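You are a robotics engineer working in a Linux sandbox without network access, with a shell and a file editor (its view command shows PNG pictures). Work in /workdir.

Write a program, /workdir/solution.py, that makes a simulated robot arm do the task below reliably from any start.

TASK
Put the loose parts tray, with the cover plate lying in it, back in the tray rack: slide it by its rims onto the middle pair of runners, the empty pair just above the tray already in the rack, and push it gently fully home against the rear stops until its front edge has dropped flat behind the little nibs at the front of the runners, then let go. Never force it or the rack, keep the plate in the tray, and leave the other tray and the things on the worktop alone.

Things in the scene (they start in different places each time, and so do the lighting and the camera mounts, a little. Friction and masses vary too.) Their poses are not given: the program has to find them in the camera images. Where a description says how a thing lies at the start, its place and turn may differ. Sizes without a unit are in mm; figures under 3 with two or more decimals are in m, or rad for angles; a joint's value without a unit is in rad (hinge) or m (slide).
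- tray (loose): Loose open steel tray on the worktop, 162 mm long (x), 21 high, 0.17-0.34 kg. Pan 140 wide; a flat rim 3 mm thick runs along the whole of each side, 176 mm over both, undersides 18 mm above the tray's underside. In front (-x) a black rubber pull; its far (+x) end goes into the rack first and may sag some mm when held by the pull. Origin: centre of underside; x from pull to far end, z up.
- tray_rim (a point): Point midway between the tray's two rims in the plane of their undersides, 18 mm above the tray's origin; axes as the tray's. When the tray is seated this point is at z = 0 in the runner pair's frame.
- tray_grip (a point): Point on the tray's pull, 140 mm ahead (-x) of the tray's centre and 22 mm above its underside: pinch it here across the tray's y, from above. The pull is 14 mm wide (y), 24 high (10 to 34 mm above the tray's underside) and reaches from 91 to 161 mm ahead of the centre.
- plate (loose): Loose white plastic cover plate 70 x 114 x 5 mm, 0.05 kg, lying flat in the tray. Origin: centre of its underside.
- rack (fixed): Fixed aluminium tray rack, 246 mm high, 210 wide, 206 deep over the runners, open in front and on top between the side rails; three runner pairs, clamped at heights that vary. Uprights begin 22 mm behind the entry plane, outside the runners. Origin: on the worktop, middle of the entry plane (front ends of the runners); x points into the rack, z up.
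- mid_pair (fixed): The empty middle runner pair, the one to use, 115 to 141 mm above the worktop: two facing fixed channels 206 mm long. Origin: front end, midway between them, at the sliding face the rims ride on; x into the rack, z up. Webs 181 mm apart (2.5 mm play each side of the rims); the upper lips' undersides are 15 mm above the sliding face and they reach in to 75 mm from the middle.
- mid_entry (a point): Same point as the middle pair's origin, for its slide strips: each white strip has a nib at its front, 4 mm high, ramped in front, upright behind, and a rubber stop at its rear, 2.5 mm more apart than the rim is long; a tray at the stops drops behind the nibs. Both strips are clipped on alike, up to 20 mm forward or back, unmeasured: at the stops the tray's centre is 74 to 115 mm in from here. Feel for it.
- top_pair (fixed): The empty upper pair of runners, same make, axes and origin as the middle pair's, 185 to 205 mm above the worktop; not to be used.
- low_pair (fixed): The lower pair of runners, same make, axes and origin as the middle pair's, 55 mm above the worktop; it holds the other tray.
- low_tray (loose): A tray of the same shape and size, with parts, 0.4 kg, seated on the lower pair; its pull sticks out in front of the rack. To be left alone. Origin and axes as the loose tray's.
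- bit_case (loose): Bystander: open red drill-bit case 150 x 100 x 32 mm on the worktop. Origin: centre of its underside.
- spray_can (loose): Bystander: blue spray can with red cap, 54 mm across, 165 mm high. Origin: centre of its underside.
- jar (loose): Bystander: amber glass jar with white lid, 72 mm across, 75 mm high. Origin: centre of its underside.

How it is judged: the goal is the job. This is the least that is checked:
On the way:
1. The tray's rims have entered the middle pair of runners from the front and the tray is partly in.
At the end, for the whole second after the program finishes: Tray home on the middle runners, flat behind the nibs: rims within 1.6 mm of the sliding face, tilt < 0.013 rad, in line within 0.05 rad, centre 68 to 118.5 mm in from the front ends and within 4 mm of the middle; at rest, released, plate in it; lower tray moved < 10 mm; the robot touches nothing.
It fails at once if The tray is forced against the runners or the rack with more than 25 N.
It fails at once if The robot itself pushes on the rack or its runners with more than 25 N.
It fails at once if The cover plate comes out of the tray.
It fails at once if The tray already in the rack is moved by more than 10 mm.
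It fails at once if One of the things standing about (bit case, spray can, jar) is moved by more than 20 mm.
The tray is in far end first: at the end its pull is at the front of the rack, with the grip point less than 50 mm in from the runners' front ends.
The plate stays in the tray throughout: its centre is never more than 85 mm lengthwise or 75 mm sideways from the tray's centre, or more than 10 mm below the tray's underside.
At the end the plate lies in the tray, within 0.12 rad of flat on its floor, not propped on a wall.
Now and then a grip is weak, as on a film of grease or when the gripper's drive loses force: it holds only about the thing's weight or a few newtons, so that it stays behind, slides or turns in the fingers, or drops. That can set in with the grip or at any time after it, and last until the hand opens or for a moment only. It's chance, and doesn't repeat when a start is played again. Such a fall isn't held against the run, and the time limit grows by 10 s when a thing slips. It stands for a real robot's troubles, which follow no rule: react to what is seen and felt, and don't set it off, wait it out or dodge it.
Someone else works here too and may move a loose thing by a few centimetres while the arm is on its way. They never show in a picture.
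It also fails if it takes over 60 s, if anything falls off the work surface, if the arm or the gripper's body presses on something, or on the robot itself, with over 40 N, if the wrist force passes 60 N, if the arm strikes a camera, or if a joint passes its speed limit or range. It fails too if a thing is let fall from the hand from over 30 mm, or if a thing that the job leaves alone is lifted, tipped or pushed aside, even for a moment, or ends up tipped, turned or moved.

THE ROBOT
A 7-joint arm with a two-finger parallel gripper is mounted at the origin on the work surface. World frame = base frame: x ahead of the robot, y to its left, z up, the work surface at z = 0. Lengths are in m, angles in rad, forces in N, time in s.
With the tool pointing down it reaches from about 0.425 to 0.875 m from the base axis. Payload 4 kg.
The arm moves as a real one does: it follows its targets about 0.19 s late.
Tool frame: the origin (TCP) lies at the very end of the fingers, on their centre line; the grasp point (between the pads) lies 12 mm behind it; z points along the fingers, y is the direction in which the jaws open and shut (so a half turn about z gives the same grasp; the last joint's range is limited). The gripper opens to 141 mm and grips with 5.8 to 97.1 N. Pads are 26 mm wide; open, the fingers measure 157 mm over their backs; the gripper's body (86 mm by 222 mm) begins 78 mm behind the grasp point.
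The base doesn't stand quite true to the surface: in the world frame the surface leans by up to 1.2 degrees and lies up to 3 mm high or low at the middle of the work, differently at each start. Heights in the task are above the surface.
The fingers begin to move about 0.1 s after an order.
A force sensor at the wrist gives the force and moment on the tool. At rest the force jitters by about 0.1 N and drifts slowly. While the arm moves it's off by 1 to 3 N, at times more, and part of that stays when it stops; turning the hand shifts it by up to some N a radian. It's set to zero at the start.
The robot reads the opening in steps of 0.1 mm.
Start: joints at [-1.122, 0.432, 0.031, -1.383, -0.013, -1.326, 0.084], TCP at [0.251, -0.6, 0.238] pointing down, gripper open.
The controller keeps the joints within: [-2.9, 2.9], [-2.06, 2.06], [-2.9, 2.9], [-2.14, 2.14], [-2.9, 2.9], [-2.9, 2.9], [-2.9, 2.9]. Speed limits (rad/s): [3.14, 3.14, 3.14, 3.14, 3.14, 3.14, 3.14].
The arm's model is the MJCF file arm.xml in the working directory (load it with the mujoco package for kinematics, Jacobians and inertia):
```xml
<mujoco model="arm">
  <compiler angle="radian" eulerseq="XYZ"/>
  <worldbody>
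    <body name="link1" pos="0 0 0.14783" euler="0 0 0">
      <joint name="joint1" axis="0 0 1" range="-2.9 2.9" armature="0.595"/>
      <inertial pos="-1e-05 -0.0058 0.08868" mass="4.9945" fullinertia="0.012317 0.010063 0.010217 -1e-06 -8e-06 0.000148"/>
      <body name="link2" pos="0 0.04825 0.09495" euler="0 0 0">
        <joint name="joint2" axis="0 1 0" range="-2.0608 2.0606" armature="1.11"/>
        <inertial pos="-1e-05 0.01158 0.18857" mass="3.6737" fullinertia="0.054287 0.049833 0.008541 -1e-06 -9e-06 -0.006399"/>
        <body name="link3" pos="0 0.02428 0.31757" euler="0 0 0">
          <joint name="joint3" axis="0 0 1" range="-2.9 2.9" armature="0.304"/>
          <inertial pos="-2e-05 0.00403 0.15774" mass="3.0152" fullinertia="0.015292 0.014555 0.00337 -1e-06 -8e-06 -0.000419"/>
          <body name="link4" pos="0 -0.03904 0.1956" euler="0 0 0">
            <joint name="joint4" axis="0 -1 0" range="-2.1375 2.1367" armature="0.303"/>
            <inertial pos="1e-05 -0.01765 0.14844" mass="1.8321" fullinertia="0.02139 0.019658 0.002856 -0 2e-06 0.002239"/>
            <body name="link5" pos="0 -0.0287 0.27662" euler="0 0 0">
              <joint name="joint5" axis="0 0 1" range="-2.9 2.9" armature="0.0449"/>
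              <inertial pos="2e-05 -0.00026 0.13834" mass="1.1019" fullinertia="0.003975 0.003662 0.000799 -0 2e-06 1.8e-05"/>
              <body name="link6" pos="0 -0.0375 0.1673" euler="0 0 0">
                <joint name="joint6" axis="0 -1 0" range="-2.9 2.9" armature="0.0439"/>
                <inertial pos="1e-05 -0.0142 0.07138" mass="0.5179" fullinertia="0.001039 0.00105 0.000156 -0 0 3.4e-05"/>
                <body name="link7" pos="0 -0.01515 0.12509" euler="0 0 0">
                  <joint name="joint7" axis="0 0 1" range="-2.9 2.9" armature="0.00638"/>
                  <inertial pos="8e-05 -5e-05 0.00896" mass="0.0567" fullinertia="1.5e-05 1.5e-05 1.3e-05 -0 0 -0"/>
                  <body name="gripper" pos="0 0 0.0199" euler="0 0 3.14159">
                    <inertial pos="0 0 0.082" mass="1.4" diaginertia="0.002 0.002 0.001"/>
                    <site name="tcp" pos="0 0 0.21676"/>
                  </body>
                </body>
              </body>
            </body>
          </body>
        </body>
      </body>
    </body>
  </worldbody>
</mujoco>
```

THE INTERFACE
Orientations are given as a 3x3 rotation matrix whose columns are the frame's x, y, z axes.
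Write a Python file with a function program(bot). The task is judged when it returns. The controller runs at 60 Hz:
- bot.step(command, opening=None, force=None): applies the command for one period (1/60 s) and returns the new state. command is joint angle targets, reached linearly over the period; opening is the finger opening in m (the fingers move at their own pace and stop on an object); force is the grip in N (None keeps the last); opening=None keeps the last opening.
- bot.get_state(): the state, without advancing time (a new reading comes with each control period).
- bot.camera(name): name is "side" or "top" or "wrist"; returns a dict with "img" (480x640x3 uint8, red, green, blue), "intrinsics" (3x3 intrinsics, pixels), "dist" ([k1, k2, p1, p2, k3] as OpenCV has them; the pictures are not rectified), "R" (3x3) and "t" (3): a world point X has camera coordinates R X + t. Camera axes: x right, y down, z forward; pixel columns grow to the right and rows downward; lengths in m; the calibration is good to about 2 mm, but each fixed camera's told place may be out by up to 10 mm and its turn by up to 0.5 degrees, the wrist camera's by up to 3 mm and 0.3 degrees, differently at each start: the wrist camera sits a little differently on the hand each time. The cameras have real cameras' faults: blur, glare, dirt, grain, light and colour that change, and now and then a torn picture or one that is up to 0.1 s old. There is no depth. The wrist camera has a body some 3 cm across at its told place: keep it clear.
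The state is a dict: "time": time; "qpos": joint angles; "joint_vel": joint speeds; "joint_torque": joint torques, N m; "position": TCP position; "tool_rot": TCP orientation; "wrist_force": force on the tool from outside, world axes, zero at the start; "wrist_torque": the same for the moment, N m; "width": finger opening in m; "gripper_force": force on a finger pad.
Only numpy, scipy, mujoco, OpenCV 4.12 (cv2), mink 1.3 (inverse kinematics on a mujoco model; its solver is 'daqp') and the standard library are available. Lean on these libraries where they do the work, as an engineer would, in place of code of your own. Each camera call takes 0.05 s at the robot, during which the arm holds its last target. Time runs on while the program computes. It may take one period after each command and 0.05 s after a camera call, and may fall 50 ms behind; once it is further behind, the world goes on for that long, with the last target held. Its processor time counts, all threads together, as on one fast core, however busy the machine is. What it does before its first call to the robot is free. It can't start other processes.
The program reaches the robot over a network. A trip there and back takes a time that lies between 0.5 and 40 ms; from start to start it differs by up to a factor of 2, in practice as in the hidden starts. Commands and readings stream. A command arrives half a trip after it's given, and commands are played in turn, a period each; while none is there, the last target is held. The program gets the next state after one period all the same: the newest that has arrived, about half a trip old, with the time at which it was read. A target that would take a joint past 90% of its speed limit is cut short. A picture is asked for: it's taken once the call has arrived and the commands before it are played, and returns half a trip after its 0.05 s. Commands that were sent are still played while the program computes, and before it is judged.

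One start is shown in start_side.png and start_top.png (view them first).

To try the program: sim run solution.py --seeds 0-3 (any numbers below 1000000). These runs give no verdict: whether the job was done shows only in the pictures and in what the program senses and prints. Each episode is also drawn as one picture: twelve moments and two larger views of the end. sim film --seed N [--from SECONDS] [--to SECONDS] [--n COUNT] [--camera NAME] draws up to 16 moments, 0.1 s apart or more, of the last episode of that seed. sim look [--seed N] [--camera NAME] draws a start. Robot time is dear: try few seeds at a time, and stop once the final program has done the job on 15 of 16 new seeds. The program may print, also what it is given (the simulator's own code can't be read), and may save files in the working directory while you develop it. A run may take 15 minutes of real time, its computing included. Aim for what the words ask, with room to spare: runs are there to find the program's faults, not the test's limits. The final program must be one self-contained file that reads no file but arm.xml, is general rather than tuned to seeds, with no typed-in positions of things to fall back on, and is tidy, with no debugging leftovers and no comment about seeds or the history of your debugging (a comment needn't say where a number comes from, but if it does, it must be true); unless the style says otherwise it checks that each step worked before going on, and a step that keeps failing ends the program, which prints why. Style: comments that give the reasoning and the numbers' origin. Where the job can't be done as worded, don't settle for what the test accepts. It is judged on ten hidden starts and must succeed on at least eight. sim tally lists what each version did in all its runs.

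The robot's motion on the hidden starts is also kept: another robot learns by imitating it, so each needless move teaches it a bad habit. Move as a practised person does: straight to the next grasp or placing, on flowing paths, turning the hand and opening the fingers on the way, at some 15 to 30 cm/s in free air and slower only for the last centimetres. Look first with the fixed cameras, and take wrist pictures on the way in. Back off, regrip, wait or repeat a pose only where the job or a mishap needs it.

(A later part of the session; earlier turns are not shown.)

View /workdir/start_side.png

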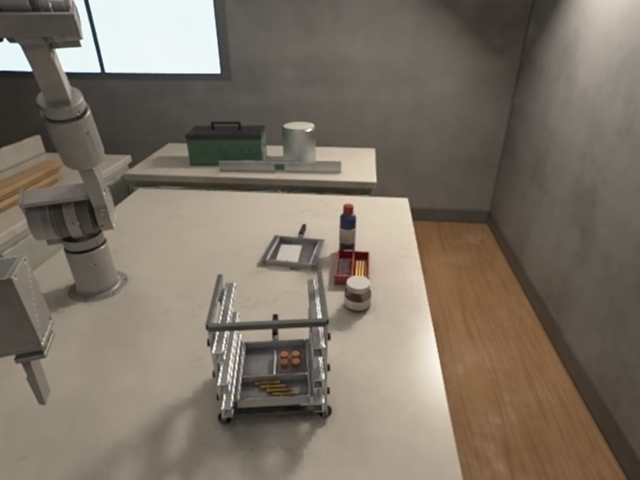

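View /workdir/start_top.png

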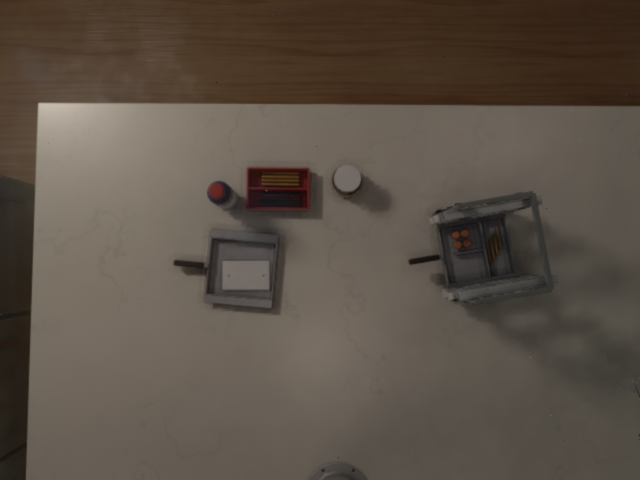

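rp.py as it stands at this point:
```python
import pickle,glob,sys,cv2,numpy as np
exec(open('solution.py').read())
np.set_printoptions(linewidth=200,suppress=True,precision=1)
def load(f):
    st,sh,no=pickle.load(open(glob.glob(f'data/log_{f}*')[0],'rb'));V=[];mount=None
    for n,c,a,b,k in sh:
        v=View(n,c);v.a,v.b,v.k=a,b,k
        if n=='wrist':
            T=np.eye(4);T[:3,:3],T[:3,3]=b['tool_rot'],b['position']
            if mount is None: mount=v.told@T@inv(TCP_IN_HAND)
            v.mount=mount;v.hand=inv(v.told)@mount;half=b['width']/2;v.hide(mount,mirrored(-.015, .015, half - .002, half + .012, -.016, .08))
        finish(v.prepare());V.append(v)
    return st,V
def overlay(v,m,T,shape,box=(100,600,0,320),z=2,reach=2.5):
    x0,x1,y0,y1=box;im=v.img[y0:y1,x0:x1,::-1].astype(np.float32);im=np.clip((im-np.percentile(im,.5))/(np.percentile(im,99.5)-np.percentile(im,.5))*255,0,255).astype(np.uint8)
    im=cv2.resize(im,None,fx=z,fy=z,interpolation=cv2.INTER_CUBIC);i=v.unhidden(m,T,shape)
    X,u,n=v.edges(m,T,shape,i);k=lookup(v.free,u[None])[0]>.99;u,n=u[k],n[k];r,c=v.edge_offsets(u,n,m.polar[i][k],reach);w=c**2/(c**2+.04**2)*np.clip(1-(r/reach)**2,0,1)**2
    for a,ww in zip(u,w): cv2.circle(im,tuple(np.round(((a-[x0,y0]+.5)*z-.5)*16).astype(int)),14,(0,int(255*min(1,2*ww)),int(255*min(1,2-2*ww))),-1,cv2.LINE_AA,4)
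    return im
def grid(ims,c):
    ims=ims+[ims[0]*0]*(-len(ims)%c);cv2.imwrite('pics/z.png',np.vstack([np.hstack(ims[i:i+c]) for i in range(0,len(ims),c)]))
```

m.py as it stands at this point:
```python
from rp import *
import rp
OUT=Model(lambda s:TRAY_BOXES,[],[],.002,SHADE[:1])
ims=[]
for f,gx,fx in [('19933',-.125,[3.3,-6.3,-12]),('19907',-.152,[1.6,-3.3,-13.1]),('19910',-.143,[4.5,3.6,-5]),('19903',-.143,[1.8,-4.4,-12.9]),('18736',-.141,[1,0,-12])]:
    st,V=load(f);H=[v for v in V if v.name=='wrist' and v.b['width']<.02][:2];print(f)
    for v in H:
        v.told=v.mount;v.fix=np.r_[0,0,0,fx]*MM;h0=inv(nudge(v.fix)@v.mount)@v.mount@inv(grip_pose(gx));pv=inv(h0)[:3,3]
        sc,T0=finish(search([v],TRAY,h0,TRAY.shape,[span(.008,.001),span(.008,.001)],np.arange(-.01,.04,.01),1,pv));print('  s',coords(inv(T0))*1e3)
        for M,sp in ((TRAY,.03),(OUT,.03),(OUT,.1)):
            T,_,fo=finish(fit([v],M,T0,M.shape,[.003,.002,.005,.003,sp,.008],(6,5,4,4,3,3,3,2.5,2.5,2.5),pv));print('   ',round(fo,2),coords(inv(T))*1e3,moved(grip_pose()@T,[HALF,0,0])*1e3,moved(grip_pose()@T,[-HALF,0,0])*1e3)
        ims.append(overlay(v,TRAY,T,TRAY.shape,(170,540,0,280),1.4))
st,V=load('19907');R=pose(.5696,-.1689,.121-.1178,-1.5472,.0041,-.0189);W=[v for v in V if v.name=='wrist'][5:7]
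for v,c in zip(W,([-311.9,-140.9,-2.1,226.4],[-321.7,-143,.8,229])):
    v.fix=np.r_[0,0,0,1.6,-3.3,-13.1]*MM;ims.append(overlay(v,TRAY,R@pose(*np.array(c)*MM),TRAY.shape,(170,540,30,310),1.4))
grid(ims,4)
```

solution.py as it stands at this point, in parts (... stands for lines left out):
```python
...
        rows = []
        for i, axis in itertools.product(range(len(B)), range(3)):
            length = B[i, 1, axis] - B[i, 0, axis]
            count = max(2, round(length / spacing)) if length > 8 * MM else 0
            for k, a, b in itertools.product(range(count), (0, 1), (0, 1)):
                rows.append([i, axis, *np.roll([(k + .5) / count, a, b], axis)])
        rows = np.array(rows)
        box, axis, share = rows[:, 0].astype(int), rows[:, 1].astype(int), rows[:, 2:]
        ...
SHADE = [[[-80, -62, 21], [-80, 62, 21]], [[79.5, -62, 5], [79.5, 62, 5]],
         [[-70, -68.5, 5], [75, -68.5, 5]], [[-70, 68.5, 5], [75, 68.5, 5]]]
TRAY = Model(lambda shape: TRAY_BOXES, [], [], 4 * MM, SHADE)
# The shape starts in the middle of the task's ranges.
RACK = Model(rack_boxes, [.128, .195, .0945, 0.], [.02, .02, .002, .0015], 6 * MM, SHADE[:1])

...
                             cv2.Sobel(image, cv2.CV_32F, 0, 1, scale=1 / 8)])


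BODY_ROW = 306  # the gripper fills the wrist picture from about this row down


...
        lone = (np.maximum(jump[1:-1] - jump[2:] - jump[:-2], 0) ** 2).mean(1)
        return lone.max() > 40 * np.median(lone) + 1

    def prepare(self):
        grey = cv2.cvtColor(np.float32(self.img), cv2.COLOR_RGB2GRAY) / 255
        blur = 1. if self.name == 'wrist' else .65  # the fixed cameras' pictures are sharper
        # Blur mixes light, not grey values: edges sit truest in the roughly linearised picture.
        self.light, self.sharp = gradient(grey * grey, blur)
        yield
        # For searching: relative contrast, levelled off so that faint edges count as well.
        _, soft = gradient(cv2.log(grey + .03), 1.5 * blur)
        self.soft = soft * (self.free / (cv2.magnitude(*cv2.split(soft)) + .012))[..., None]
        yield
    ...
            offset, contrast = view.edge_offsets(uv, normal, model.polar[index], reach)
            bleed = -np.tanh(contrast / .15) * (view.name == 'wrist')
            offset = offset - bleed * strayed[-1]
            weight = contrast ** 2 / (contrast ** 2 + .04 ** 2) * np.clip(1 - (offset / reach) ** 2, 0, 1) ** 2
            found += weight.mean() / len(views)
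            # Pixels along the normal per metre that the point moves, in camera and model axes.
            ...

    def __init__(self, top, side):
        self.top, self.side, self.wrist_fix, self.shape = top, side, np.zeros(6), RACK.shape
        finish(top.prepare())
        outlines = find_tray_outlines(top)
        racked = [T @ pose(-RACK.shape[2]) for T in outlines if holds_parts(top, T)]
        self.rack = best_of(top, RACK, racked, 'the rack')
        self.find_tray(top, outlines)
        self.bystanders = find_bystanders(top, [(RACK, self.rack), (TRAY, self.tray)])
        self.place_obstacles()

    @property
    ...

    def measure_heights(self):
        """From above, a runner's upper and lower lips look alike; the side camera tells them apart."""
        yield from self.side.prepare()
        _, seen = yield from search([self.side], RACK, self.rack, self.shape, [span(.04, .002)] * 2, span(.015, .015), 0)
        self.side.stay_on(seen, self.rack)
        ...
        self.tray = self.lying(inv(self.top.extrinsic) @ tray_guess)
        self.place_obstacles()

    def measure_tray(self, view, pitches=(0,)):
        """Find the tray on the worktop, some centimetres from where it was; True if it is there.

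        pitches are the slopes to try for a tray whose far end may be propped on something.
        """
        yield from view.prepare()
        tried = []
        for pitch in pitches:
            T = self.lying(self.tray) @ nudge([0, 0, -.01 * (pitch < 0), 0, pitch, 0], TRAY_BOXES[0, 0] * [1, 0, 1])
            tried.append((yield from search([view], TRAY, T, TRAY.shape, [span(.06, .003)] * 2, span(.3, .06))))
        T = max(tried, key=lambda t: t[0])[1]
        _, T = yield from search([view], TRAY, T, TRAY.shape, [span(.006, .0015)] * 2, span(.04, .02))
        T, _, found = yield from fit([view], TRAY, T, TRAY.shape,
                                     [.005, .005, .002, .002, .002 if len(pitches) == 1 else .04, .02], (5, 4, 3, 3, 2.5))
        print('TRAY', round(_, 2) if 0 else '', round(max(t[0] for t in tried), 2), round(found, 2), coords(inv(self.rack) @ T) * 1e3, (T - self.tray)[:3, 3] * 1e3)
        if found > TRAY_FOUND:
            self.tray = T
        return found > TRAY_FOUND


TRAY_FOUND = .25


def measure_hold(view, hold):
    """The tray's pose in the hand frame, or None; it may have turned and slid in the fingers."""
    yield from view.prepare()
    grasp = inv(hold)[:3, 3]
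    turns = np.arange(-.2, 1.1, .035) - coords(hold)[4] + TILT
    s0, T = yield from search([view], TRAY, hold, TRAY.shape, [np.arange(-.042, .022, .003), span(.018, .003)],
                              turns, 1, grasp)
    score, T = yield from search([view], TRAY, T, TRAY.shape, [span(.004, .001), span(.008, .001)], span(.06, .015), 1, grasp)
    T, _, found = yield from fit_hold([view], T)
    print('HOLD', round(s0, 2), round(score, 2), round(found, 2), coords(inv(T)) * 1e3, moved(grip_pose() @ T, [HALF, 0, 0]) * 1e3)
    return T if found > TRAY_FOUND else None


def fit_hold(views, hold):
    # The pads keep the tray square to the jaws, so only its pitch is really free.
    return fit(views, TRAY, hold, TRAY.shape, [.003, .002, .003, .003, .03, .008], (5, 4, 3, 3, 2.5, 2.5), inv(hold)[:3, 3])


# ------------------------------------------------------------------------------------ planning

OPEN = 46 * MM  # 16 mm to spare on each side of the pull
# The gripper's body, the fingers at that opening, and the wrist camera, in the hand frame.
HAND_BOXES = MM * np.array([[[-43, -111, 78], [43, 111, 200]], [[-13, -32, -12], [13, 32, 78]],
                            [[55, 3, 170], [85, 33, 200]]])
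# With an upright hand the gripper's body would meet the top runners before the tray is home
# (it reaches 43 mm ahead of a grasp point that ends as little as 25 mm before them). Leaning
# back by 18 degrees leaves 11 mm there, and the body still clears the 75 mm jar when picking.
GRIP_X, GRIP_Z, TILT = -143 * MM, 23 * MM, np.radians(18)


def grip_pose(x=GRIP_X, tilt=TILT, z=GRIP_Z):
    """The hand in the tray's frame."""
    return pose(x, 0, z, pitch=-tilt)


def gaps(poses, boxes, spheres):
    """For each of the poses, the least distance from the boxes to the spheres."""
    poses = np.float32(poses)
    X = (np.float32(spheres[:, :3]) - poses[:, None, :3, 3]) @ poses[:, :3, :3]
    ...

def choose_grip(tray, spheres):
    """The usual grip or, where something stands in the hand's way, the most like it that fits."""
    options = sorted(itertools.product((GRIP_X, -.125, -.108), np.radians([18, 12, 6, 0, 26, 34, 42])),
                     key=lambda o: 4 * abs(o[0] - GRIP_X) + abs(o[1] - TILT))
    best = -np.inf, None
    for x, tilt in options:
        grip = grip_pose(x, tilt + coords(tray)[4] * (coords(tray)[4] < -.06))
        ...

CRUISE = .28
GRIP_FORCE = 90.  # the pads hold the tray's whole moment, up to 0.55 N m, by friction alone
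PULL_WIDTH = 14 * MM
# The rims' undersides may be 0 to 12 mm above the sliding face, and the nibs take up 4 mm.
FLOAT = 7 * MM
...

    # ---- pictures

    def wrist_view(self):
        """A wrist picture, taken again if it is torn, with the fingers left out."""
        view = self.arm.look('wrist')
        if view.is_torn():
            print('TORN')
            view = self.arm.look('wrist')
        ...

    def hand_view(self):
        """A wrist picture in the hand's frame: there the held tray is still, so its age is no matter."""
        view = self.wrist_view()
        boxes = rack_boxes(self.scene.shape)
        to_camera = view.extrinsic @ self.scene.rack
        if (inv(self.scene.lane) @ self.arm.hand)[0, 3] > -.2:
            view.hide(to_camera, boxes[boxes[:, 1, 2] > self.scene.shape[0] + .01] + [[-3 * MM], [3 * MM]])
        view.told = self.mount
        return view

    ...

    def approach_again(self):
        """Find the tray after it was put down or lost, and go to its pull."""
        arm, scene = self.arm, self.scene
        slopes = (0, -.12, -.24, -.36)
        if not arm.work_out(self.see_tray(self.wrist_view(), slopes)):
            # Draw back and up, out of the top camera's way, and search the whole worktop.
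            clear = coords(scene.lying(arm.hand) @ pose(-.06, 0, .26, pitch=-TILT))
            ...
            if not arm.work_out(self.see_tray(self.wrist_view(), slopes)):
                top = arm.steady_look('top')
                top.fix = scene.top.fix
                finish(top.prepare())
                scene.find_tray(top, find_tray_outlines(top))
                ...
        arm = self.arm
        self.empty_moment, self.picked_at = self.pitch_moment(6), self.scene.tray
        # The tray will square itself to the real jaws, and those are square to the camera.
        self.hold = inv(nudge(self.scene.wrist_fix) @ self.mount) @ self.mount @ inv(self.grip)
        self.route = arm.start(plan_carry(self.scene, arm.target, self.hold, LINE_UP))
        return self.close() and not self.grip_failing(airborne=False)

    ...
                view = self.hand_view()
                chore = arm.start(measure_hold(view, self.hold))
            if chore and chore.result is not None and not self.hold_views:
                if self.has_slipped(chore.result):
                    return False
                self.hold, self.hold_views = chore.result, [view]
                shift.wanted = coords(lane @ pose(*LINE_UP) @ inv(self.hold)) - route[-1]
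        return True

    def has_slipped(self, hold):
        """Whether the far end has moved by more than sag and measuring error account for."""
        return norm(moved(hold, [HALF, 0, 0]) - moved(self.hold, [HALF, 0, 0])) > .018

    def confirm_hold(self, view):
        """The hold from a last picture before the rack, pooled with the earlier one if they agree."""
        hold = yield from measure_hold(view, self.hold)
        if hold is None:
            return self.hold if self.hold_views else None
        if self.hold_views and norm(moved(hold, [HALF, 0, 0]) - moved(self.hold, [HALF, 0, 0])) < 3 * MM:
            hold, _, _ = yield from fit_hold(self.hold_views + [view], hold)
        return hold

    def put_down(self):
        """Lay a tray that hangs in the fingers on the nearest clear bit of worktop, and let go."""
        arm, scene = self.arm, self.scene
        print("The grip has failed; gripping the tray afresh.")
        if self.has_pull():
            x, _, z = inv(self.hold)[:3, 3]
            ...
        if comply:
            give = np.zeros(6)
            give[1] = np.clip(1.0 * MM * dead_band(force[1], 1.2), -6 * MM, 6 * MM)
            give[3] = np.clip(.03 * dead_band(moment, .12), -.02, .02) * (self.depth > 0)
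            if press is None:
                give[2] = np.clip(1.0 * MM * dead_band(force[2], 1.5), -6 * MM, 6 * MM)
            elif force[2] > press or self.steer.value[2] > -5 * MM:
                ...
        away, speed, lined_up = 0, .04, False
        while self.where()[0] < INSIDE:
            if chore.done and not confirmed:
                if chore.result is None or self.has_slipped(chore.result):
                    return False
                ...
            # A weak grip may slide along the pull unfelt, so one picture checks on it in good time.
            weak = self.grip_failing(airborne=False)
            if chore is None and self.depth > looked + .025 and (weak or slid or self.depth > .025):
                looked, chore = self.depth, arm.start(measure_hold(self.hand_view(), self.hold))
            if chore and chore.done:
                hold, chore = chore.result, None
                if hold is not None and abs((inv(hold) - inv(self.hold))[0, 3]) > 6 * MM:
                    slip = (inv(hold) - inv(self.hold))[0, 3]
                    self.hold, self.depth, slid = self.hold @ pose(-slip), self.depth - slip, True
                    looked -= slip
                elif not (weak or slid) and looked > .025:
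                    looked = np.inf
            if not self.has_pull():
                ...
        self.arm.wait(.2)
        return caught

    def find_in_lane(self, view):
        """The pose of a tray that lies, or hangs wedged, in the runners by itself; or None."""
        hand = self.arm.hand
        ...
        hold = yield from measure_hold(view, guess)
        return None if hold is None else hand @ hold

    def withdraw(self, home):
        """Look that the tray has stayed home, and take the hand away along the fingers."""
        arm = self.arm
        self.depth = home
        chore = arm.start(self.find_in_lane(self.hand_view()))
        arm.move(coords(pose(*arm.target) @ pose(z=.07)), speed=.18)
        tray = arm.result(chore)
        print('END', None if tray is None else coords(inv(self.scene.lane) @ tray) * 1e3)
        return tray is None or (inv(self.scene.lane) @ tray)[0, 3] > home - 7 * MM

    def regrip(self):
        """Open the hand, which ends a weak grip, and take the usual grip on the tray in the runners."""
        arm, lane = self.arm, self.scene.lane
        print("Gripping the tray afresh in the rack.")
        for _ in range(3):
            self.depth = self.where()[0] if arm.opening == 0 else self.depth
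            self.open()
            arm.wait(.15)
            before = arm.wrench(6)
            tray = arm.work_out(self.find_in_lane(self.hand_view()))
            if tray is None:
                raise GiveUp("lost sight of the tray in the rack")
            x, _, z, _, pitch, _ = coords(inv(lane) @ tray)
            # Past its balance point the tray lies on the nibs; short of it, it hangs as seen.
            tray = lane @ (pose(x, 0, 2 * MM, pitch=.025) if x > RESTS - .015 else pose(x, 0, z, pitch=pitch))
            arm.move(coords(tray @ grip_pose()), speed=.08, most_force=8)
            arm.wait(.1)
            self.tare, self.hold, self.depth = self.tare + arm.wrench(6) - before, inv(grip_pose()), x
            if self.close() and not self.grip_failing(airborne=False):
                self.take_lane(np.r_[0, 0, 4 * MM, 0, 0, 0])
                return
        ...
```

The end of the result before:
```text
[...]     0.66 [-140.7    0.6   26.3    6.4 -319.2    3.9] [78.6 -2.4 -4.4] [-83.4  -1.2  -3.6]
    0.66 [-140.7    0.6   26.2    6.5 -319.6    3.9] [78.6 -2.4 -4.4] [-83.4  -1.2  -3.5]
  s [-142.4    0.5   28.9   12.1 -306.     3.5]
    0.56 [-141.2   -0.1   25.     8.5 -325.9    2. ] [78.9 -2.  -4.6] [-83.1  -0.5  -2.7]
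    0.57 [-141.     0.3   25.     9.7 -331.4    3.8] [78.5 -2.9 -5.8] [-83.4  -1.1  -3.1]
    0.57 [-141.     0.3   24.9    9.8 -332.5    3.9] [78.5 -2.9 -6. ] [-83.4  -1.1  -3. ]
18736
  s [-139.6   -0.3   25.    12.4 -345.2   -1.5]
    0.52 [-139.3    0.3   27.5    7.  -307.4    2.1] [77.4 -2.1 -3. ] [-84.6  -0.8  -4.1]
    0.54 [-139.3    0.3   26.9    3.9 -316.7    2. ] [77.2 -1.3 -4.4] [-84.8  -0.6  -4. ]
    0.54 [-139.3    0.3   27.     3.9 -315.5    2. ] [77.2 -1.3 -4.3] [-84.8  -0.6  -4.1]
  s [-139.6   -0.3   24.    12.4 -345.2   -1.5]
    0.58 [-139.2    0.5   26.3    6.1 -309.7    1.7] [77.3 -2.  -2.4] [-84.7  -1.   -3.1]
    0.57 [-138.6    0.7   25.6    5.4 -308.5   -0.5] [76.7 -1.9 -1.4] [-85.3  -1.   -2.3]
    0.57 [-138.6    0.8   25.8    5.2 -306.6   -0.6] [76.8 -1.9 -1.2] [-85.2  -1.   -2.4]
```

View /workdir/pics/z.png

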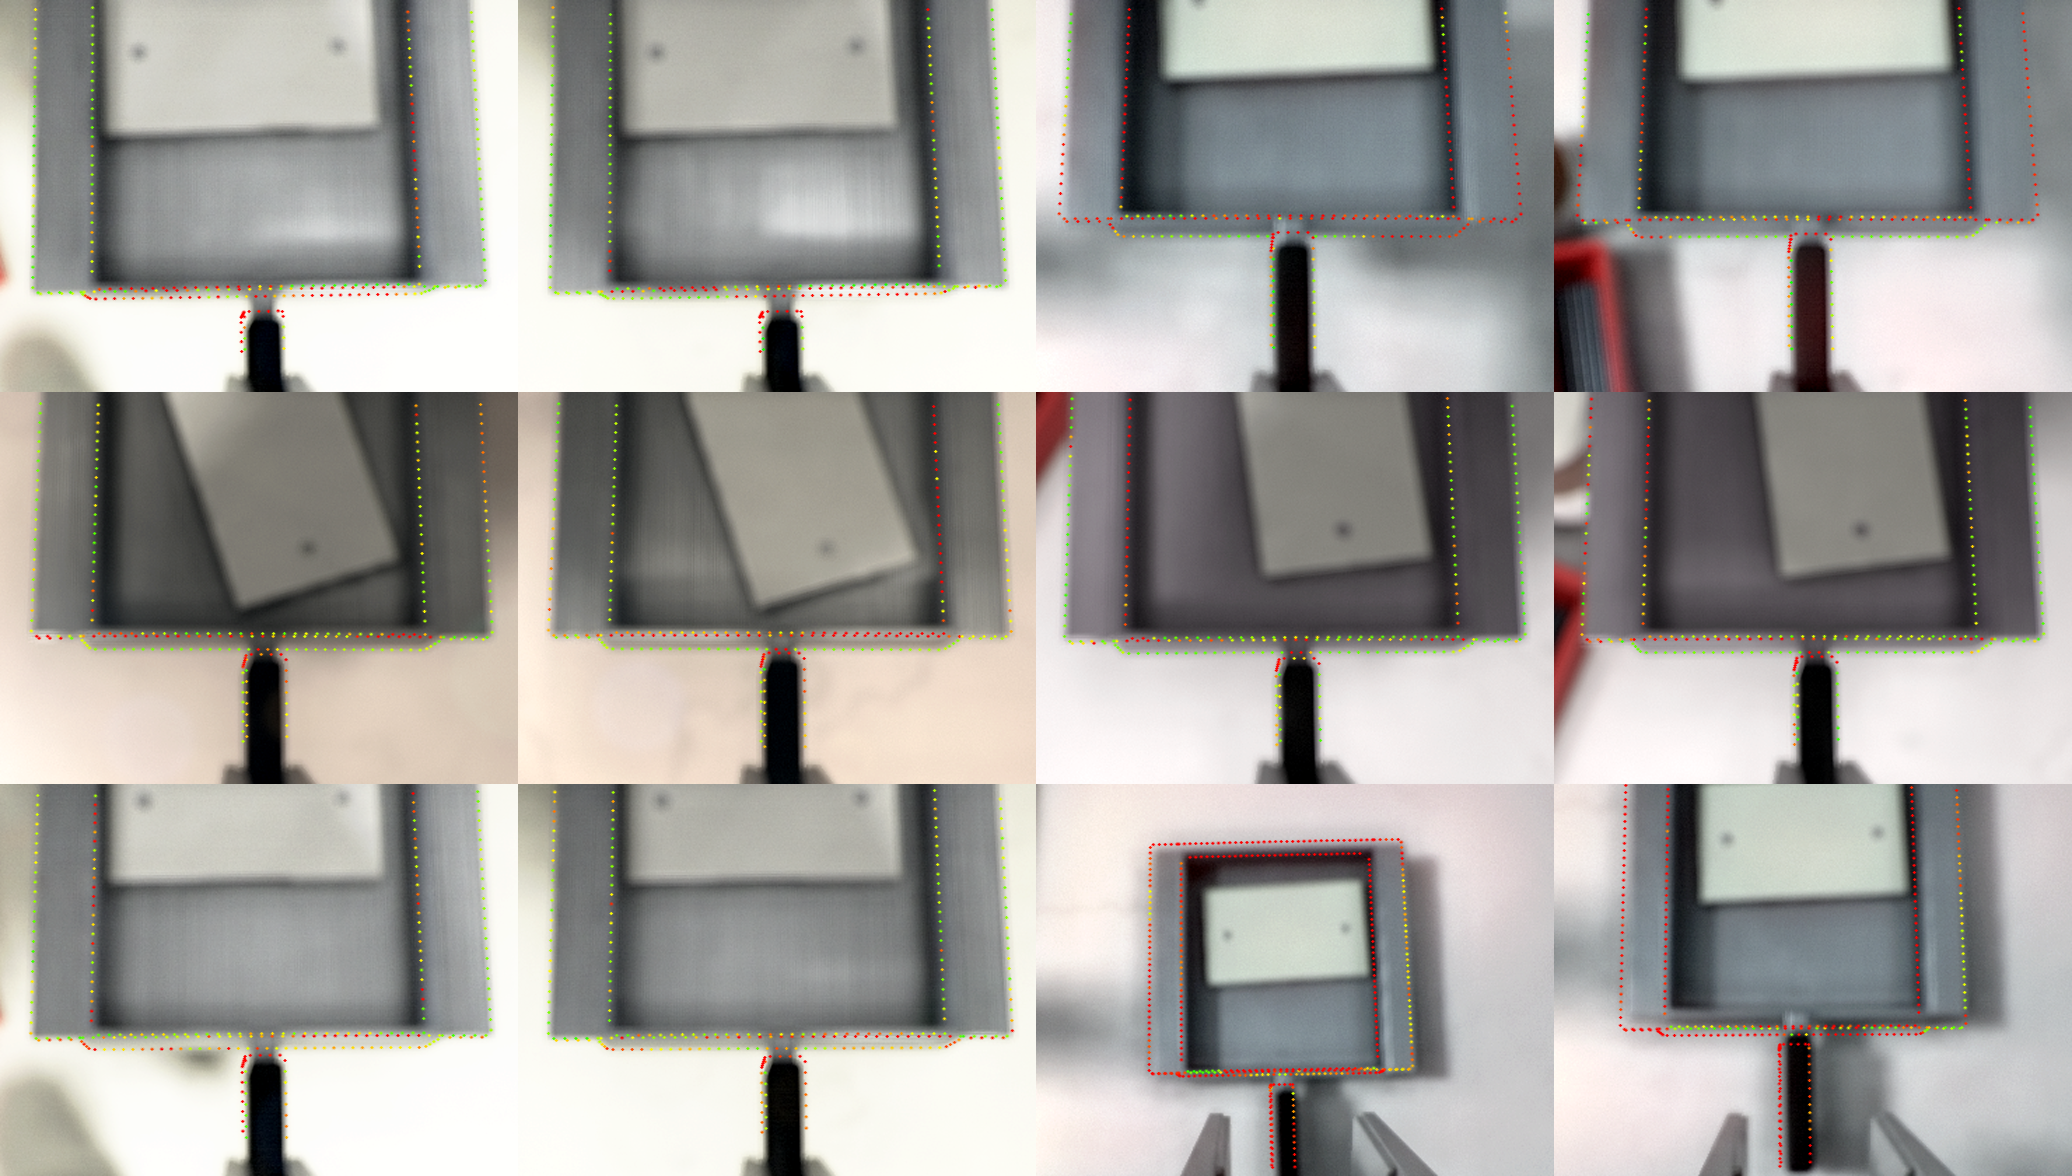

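```bash
cd /workdir; cat > ed.py <<'E'
def rep(a,b):
    global s
    assert s.count(a)==1,(s.count(a),a)
    s=s.replace(a,b)
def between(a,b,new):
    global s
    i=s.index(a);j=s.index(b,i);s=s[:i]+new+s[j:]
s=open('solution.py').read()
def save(): open('solution.py','w').write(s)
E
cat > e1.py <<'E'
exec(open('ed.py').read())
rep("count = max(2, round(length / spacing)) if length > 8 * MM else 0","""count = max(2, round(length / spacing)) if length > 8 * MM else 0
            if (i, axis) == (0, 1):
                count *= 3  # the pull's ends are short, but show best how far along the tray is""")
rep("""# The shape starts in""","""# The side lines shift with the light, so the held tray's height is fitted without them.
OUTLINE = Model(lambda shape: TRAY_BOXES, [], [], 2 * MM, SHADE[:1])
# The shape starts in""")
rep("""    def prepare(self):
        grey = cv2.cvtColor(np.float32(self.img), cv2.COLOR_RGB2GRAY) / 255
        blur = 1. if self.name == 'wrist' else .65  # the fixed cameras' pictures are sharper
""","""    def prepare(self, blur=1., faint=.04):
        \"\"\"blur is the smoothing in pixels; an edge of contrast `faint` per pixel counts half.\"\"\"
        grey = cv2.cvtColor(np.float32(self.img), cv2.COLOR_RGB2GRAY) / 255
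        self.faint = faint
""")
rep("cv2.log(grey + .03), 1.5 * blur)","cv2.log(grey + .03), blur + .4)")
rep("contrast ** 2 + .04 ** 2","contrast ** 2 + view.faint ** 2")
s=s.replace("top.prepare()","top.prepare(CRISP)").replace("self.side.prepare()","self.side.prepare(CRISP)")
rep("BODY_ROW = 306","CRISP = .6      # smoothing for the fixed cameras, whose pictures are sharper than the wrist's\nBODY_ROW = 306")
between("    def measure_tray(","def fit_hold",'''    def measure_tray(self, view, pitches=(0,)):
        """Find the tray on the worktop, some centimetres from where it was; True if it is there.

        pitches are the slopes to try for a tray whose far end may be propped on something.
        """
        yield from view.prepare(1.2, .03)
        tried = []
        for pitch in pitches:
            T = self.lying(self.tray) @ nudge([0, 0, -.01 * (pitch < 0), 0, pitch, 0], TRAY_BOXES[0, 0] * [1, 0, 1])
            tried.append((yield from search([view], TRAY, T, TRAY.shape, [span(.06, .003)] * 2, span(.3, .06))))
        score, T = max(tried, key=lambda t: t[0])
        if score < SEEN:
            return False
        # If it hasn't moved, the earlier picture, which shows the whole tray, is used as well.
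        views = [view] + [v for v in self.tray_views if norm((T - self.tray)[:2, 3]) < .014]
        _, T = yield from search(views, TRAY, T, TRAY.shape, [span(.012, .001), span(.005, .001)], span(.04, .02))
        T, _, found = yield from fit(views, TRAY, T, TRAY.shape,
                                     [.003, .003, .002, .002, .002 if len(pitches) == 1 else .04, .02], (4, 4, 3, 3, 2.5))
        print('TRAY', len(views), round(score, 2), round(found, 2), coords(inv(self.rack) @ T) * 1e3, (T - self.tray)[:3, 3] * 1e3)
        self.tray, self.tray_views = T, views
        return True


SEEN = .18  # the least score that counts as the tray; a clear view gives 0.3 to 0.6
SOFT = 1.6, .015  # the held tray is out of focus, and may hardly stand out from its shadow


def far_end_shift(a, b):
    return norm(moved(a, [HALF, 0, 0]) - moved(b, [HALF, 0, 0]))


def measure_hold(view, hold):
    """The tray's pose in the hand frame, or None; it may have turned and slid in the fingers."""
    yield from view.prepare(*SOFT)
    grasp, fine = inv(hold)[:3, 3], [span(.006, .001), span(.009, .001)]
    turns = np.arange(-.2, 1.1, .035) + TILT - coords(hold)[4]
    _, T = yield from search([view], TRAY, hold, TRAY.shape, [np.arange(-.042, .022, .003), span(.018, .003)], turns, 1, grasp)
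    score, T = yield from search([view], TRAY, T, TRAY.shape, fine, span(.06, .015), 1, grasp)
    if score < SEEN:
        return None
    T, _, found = yield from fit_hold([view], T, .1)
    # Less than half the tray's length is in view, so its slope is the least sure number. If it
    # is much as expected, the expectation is allowed to count.
    turn = coords(inv(hold) @ T)[4]
    free = moved(grip_pose() @ T, [HALF, 0, 0])
    if abs(turn) < .06:
        T, _, found = yield from fit_hold([view], T @ nudge([0, 0, 0, 0, -turn, 0], np.r_[-.04, 0, RIM]), .012)
    print('HOLD', round(score, 2), round(found, 2), round(turn * 1e3), free * 1e3, coords(inv(T)) * 1e3, moved(grip_pose() @ T, [HALF, 0, 0]) * 1e3)
    return T


def measure_slide(view, hold):
    """How far ahead of the pose hold a tray that is in the runners really is; or None."""
    yield from view.prepare(*SOFT)
    score, T = yield from search([view], TRAY, hold, TRAY.shape, [np.arange(-.046, .03, .001), span(.009, .0015)], axis=1)
    print('SLIDE', round(score, 2), (inv(hold) @ T)[:3, 3] * 1e3)
    return (inv(hold) @ T)[0, 3] if score > .6 * SEEN else None  # the runners hide most of the rims


''')
between("def fit_hold","# ----",'''def fit_hold(views, hold, pitch_sigma):
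    # The pads keep the tray square to the jaws, so only its pitch is really free.
    return fit(views, OUTLINE, hold, OUTLINE.shape, [.003, .002, .005, .003, pitch_sigma, .008],
               (6, 5, 4, 3, 3, 3), np.r_[-.04, 0, RIM])


''')
rep("        self.find_tray(top, outlines)\n","        self.find_tray(top, outlines)\n        self.tray_views = []\n")
rep("""    options = sorted(itertools.product((GRIP_X, -.125, -.108), np.radians([18, 12, 6, 0, 26, 34, 42])),
                     key=lambda o: 4 * abs(o[0] - GRIP_X) + abs(o[1] - TILT))
""","""    options = [(GRIP_X, TILT), (-.146, np.radians(13))]  # both let the hand push the tray right home
    options += sorted(itertools.product((GRIP_X, -.125, -.108), np.radians([18, 12, 6, 0, 26, 34, 42])),
                      key=lambda o: 4 * abs(o[0] - GRIP_X) + abs(o[1] - TILT))
""")
rep("def wrist_view(self):","def wrist_view(self, retake=True):")
rep("if view.is_torn():","if retake and view.is_torn():")
rep("""        view = self.wrist_view()
        boxes = rack_boxes(self.scene.shape)
        to_camera = view.extrinsic @ self.scene.rack
        if (inv(self.scene.lane) @ self.arm.hand)[0, 3] > -.2:
            view.hide(to_camera, boxes[boxes[:, 1, 2] > self.scene.shape[0] + .01] + [[-3 * MM], [3 * MM]])
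""","""        scene = self.scene
        at_rack = (inv(scene.lane) @ self.arm.hand)[0, 3] > -.2
        view = self.wrist_view(retake=not at_rack)  # from close by, the runners' ends look like tears
        if at_rack:
            boxes = rack_boxes(scene.shape)
            view.hide(view.extrinsic @ scene.rack, boxes[boxes[:, 0, 2] > scene.shape[0]] + [[-2 * MM], [2 * MM]])
""")
rep("""@ self.mount @ inv(self.grip)
""","""@ self.mount @ inv(self.grip @ pose(pitch=-SAG))
""")
rep("PULL_WIDTH = ","SAG = .012  # usual turn of the tray in the pads under its own weight, as measured\nPULL_WIDTH = ")
between("    def has_slipped","    def confirm_hold","")
s=s.replace("self.has_slipped(chore.result)","far_end_shift(chore.result, self.hold) > SLIPPED")
rep("PULL_WIDTH = ","SLIPPED = 18 * MM  # a shift of the far end that sag and measuring error don't account for\nPULL_WIDTH = ")
rep("norm(moved(hold, [HALF, 0, 0]) - moved(self.hold, [HALF, 0, 0])) < 3 * MM","far_end_shift(hold, self.hold) < 4 * MM")
rep("fit_hold(self.hold_views + [view], hold)","fit_hold(self.hold_views + [view], hold, .012)")
rep("        arm, scene = self.arm, self.scene\n        slopes =","        arm, scene = self.arm, self.scene\n        scene.tray_views = []\n        slopes =")
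rep("arm.start(measure_hold(self.hand_view(), self.hold))\n            if chore and chore.done:","arm.start(measure_slide(self.hand_view(), self.hold))\n            if chore and chore.done:")
between("                hold, chore = chore.result, None","                elif not (weak",'''                slip, chore = chore.result or 0, None
                if abs(slip) > 6 * MM:
                    self.hold, self.depth, looked, slid = self.hold @ pose(slip), self.depth + slip, looked + slip, True
''')
between("    def find_in_lane","    def regrip",'''    def withdraw(self, home):
        """Take the hand away along its fingers; True if the tray is seen to have stayed home."""
        arm = self.arm
        chore = arm.start(measure_slide(self.hand_view(), inv(arm.hand) @ self.scene.lane @ pose(home)))
        arm.move(coords(pose(*arm.target) @ pose(z=.07)), speed=.18)
        self.depth = home + (arm.result(chore) or 0)
        return self.depth > home - 9 * MM

    def find_in_lane(self):
        """The pose of the tray, left to itself in the runners."""
        arm, view = self.arm, self.hand_view()
        # Past its balance point it lies on the nibs and its far end; short of it, it hangs wedged.
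        lying = self.scene.lane @ pose(self.depth, 0, 2 * MM, pitch=.02)
        if self.depth > RESTS - .015:
            slip = arm.work_out(measure_slide(view, inv(arm.hand) @ lying))
            return lying @ pose(slip or 0)
        hold = arm.work_out(measure_hold(view, inv(arm.hand) @ lying))
        if hold is None:
            raise GiveUp("lost sight of the tray in the rack")
        return arm.hand @ hold

''')
between("            tray = arm.work_out(self.find_in_lane","            arm.move(coords(tray @ grip_pose())","            tray = self.find_in_lane()\n")
rep("inv(grip_pose()), x\n","inv(grip_pose()), (inv(lane) @ tray)[0, 3]\n")
rep("* (self.depth > 0)\n","* (self.depth > 0 and force[2] < 3)\n")
save()
E
python e1.py; cat > m.py <<'E'
from rp import *
for f,gx,fx,lane in [('19933',-.125,[3.3,-6.3,-12],[450.3,-63.3,122.4,-1794.5,12.9,-5,136.9,199.7]),('19907',-.152,[1.6,-3.3,-13.1],[569.6,-168.9,121,-1547.2,4.1,-18.9,135.8,201.7]),('19910',-.143,[4.5,3.6,-5],[426.1,-251.8,106.7,-1754.1,18.7,1.5,129.6,193.1]),('19903',-.143,[1.8,-4.4,-12.9],[602.3,-124.7,104.1,-1364.3,4.5,17,122.9,192.7])]:
    st,V=load(f);print(f);lane=np.array(lane)*MM;shape=np.r_[lane[6:],.095,0];L=pose(*lane[:6]);R=L@pose(z=RIM-shape[0])
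    W=[v for v in V[7:] if v.name=='wrist'];h=None
    for v in W: v.fix=np.r_[0,0,0,fx]*MM
    S=Scene.__new__(Scene);S.rack=R;S.tray_views=[];k=[i for i,v in enumerate(W) if v.b['width']<.02][0];S.tray=W[k-1].hand@inv(grip_pose(gx))
    for v in [v for v in W[:k] if v.hand[2,3]<.21]:
        if not v.is_torn(): finish(S.measure_tray(v))
    for v in W[k:]:
        x=(inv(L)@v.hand)[0,3]
        if x>-.2:
            b=rack_boxes(shape);v.hide(v.extrinsic@R,b[b[:,0,2]>shape[0]]+[[-2*MM],[2*MM]]);v.told=v.mount;print(round(x*1e3),end=' ');finish(measure_slide(v,h))
        else:
            v.told=v.mount
            if h is None: h=inv(nudge(v.fix)@v.mount)@v.mount@inv(grip_pose(gx)@pose(pitch=-SAG))
            h=finish(measure_hold(v,h))
for f in ('18738','18752'):
    st,V=load(f);print(f);h=inv(grip_pose())
    for v in V[9:11]: v.told=v.mount;h=finish(measure_hold(v,h))
E
OPENBLAS_NUM_THREADS=1 python m.py
```

```text
19933
TRAY 1 0.55 0.49 [-240.3  129.1    3.4  119.4    1.8   -0.6] [ -4.7 -16.1 -63.5]
HOLD 0.35 0.56 -42 [63.8 -1.3 -3.8] [-124.9    1.9   31.1   -7.6 -299.2    8.6] [63.3 -1.2 -5. ]
HOLD 0.37 0.66 -5 [63.3 -1.4 -3.3] [-124.7    2.    30.3   -7.6 -295.1   10.7] [63.3 -1.4 -3.4]
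-115 SLIDE 0.31 [ 1.  -0.  -1.5]
-70 SLIDE 0.31 [ 1. -0. -6.]
-70 SLIDE 0.31 [ 1. -0. -6.]
-27 SLIDE 0.23 [16.   0.   1.5]
-27 SLIDE 0.23 [16.   0.   1.5]
-49 SLIDE 0.06 [ 0.  -0.  -4.5]
-49 SLIDE 0.06 [ 0.  -0.  -4.5]
-39 SLIDE 0.2 [26.  0. -6.]
-37 SLIDE 0.2 [24. -0. -6.]
19907
TRAY 1 0.47 0.44 [-313.2 -141.2   -3.9  229.9    0.4   -0.8] [ -2.    6.4 -78.2]
TRAY 2 0.39 0.39 [-311.4 -140.8   -0.2  227.7   -0.5   -0.1] [ 0.5 -1.8  3.7]
HOLD 0.27 0.33 532 [  62.1   -5.  -134.4] [-176.    -0.5   28.1   23.7 -859.8   -2.7] [  62.1   -5.  -134.4]
HOLD 0.29 0.55 -503 [88.6 -1.1 -9.7] [-151.7   -2.3   22.7    9.7 -357.3   11.2] [88.6 -1.1 -9.7]
-141 SLIDE 0.3 [ 0.  -0.   1.5]
-58 SLIDE 0.25 [ 2. -0. -6.]
19910
TRAY 1 0.42 0.58 [-485.7    6.    -4.9  538.6    0.1   -0.7] [ -1.5   2.9 -81. ]
TRAY 2 0.45 0.47 [-485.6    5.7   -3.2  544.7    0.4   -1.4] [-0.3 -0.1  1.7]
HOLD 0.36 0.72 -5 [79.4 -0.7 -5.4] [-141.7   -0.5   25.7    7.8 -326.6   -5.3] [79.4 -0.7 -5.4]
HOLD 0.34 0.69 14 [79.2 -0.6 -6.8] [-141.5   -0.5   25.3    8.  -326.8   -5.2] [79.2 -0.7 -5.1]
-131 SLIDE 0.29 [ 2.   0.  -1.5]
-29 SLIDE 0.19 [ 5. -0. -3.]
-29 SLIDE 0.19 [ 5. -0. -3.]
19903
TRAY 1 0.6 0.51 [-250.9  -15.     4.4  174.8   -0.6   -1.4] [ -2.8   0.  -79.9]
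TRAY 2 0.55 0.48 [-250.3  -14.9    3.9  175.4   -1.7   -2.5] [ 0.2 -0.5 -0.5]
HOLD 0.4 0.75 -13 [78.6 -2.3 -3.7] [-140.6    0.7   26.4    5.9 -316.7    3.7] [78.5 -2.3 -3.9]
HOLD 0.38 0.69 13 [78.4 -2.9 -5.5] [-140.8    0.7   25.5    8.5 -325.6    2.9] [78.5 -2.8 -5.1]
-128 SLIDE 0.33 [ 1.  -0.  -1.5]
-57 SLIDE 0.26 [ 3. -0. -9.]
18738
HOLD 0.23 0.41 89 [82.5  1.3 -6.9] [-146.2   -1.     9.9   -2.4 -402.7    2.1] [82.5  1.3 -6.9]
HOLD 0.37 0.69 87 [ 77.1   2.2 -37.5] [-146.2   -2.3   21.2   -0.6 -489.2    1.8] [ 77.1   2.2 -37.5]
18752
HOLD 0.34 0.68 72 [ 80.3  -1.9 -29.2] [-145.5    0.6   36.1    3.6 -385.7    4.3] [ 80.3  -1.9 -29.2]
HOLD 0.37 0.67 44 [ 79.5  -2.  -33.7] [-145.3    0.3   33.7    3.5 -399.4    8.2] [ 79.6  -2.1 -29.9]
```

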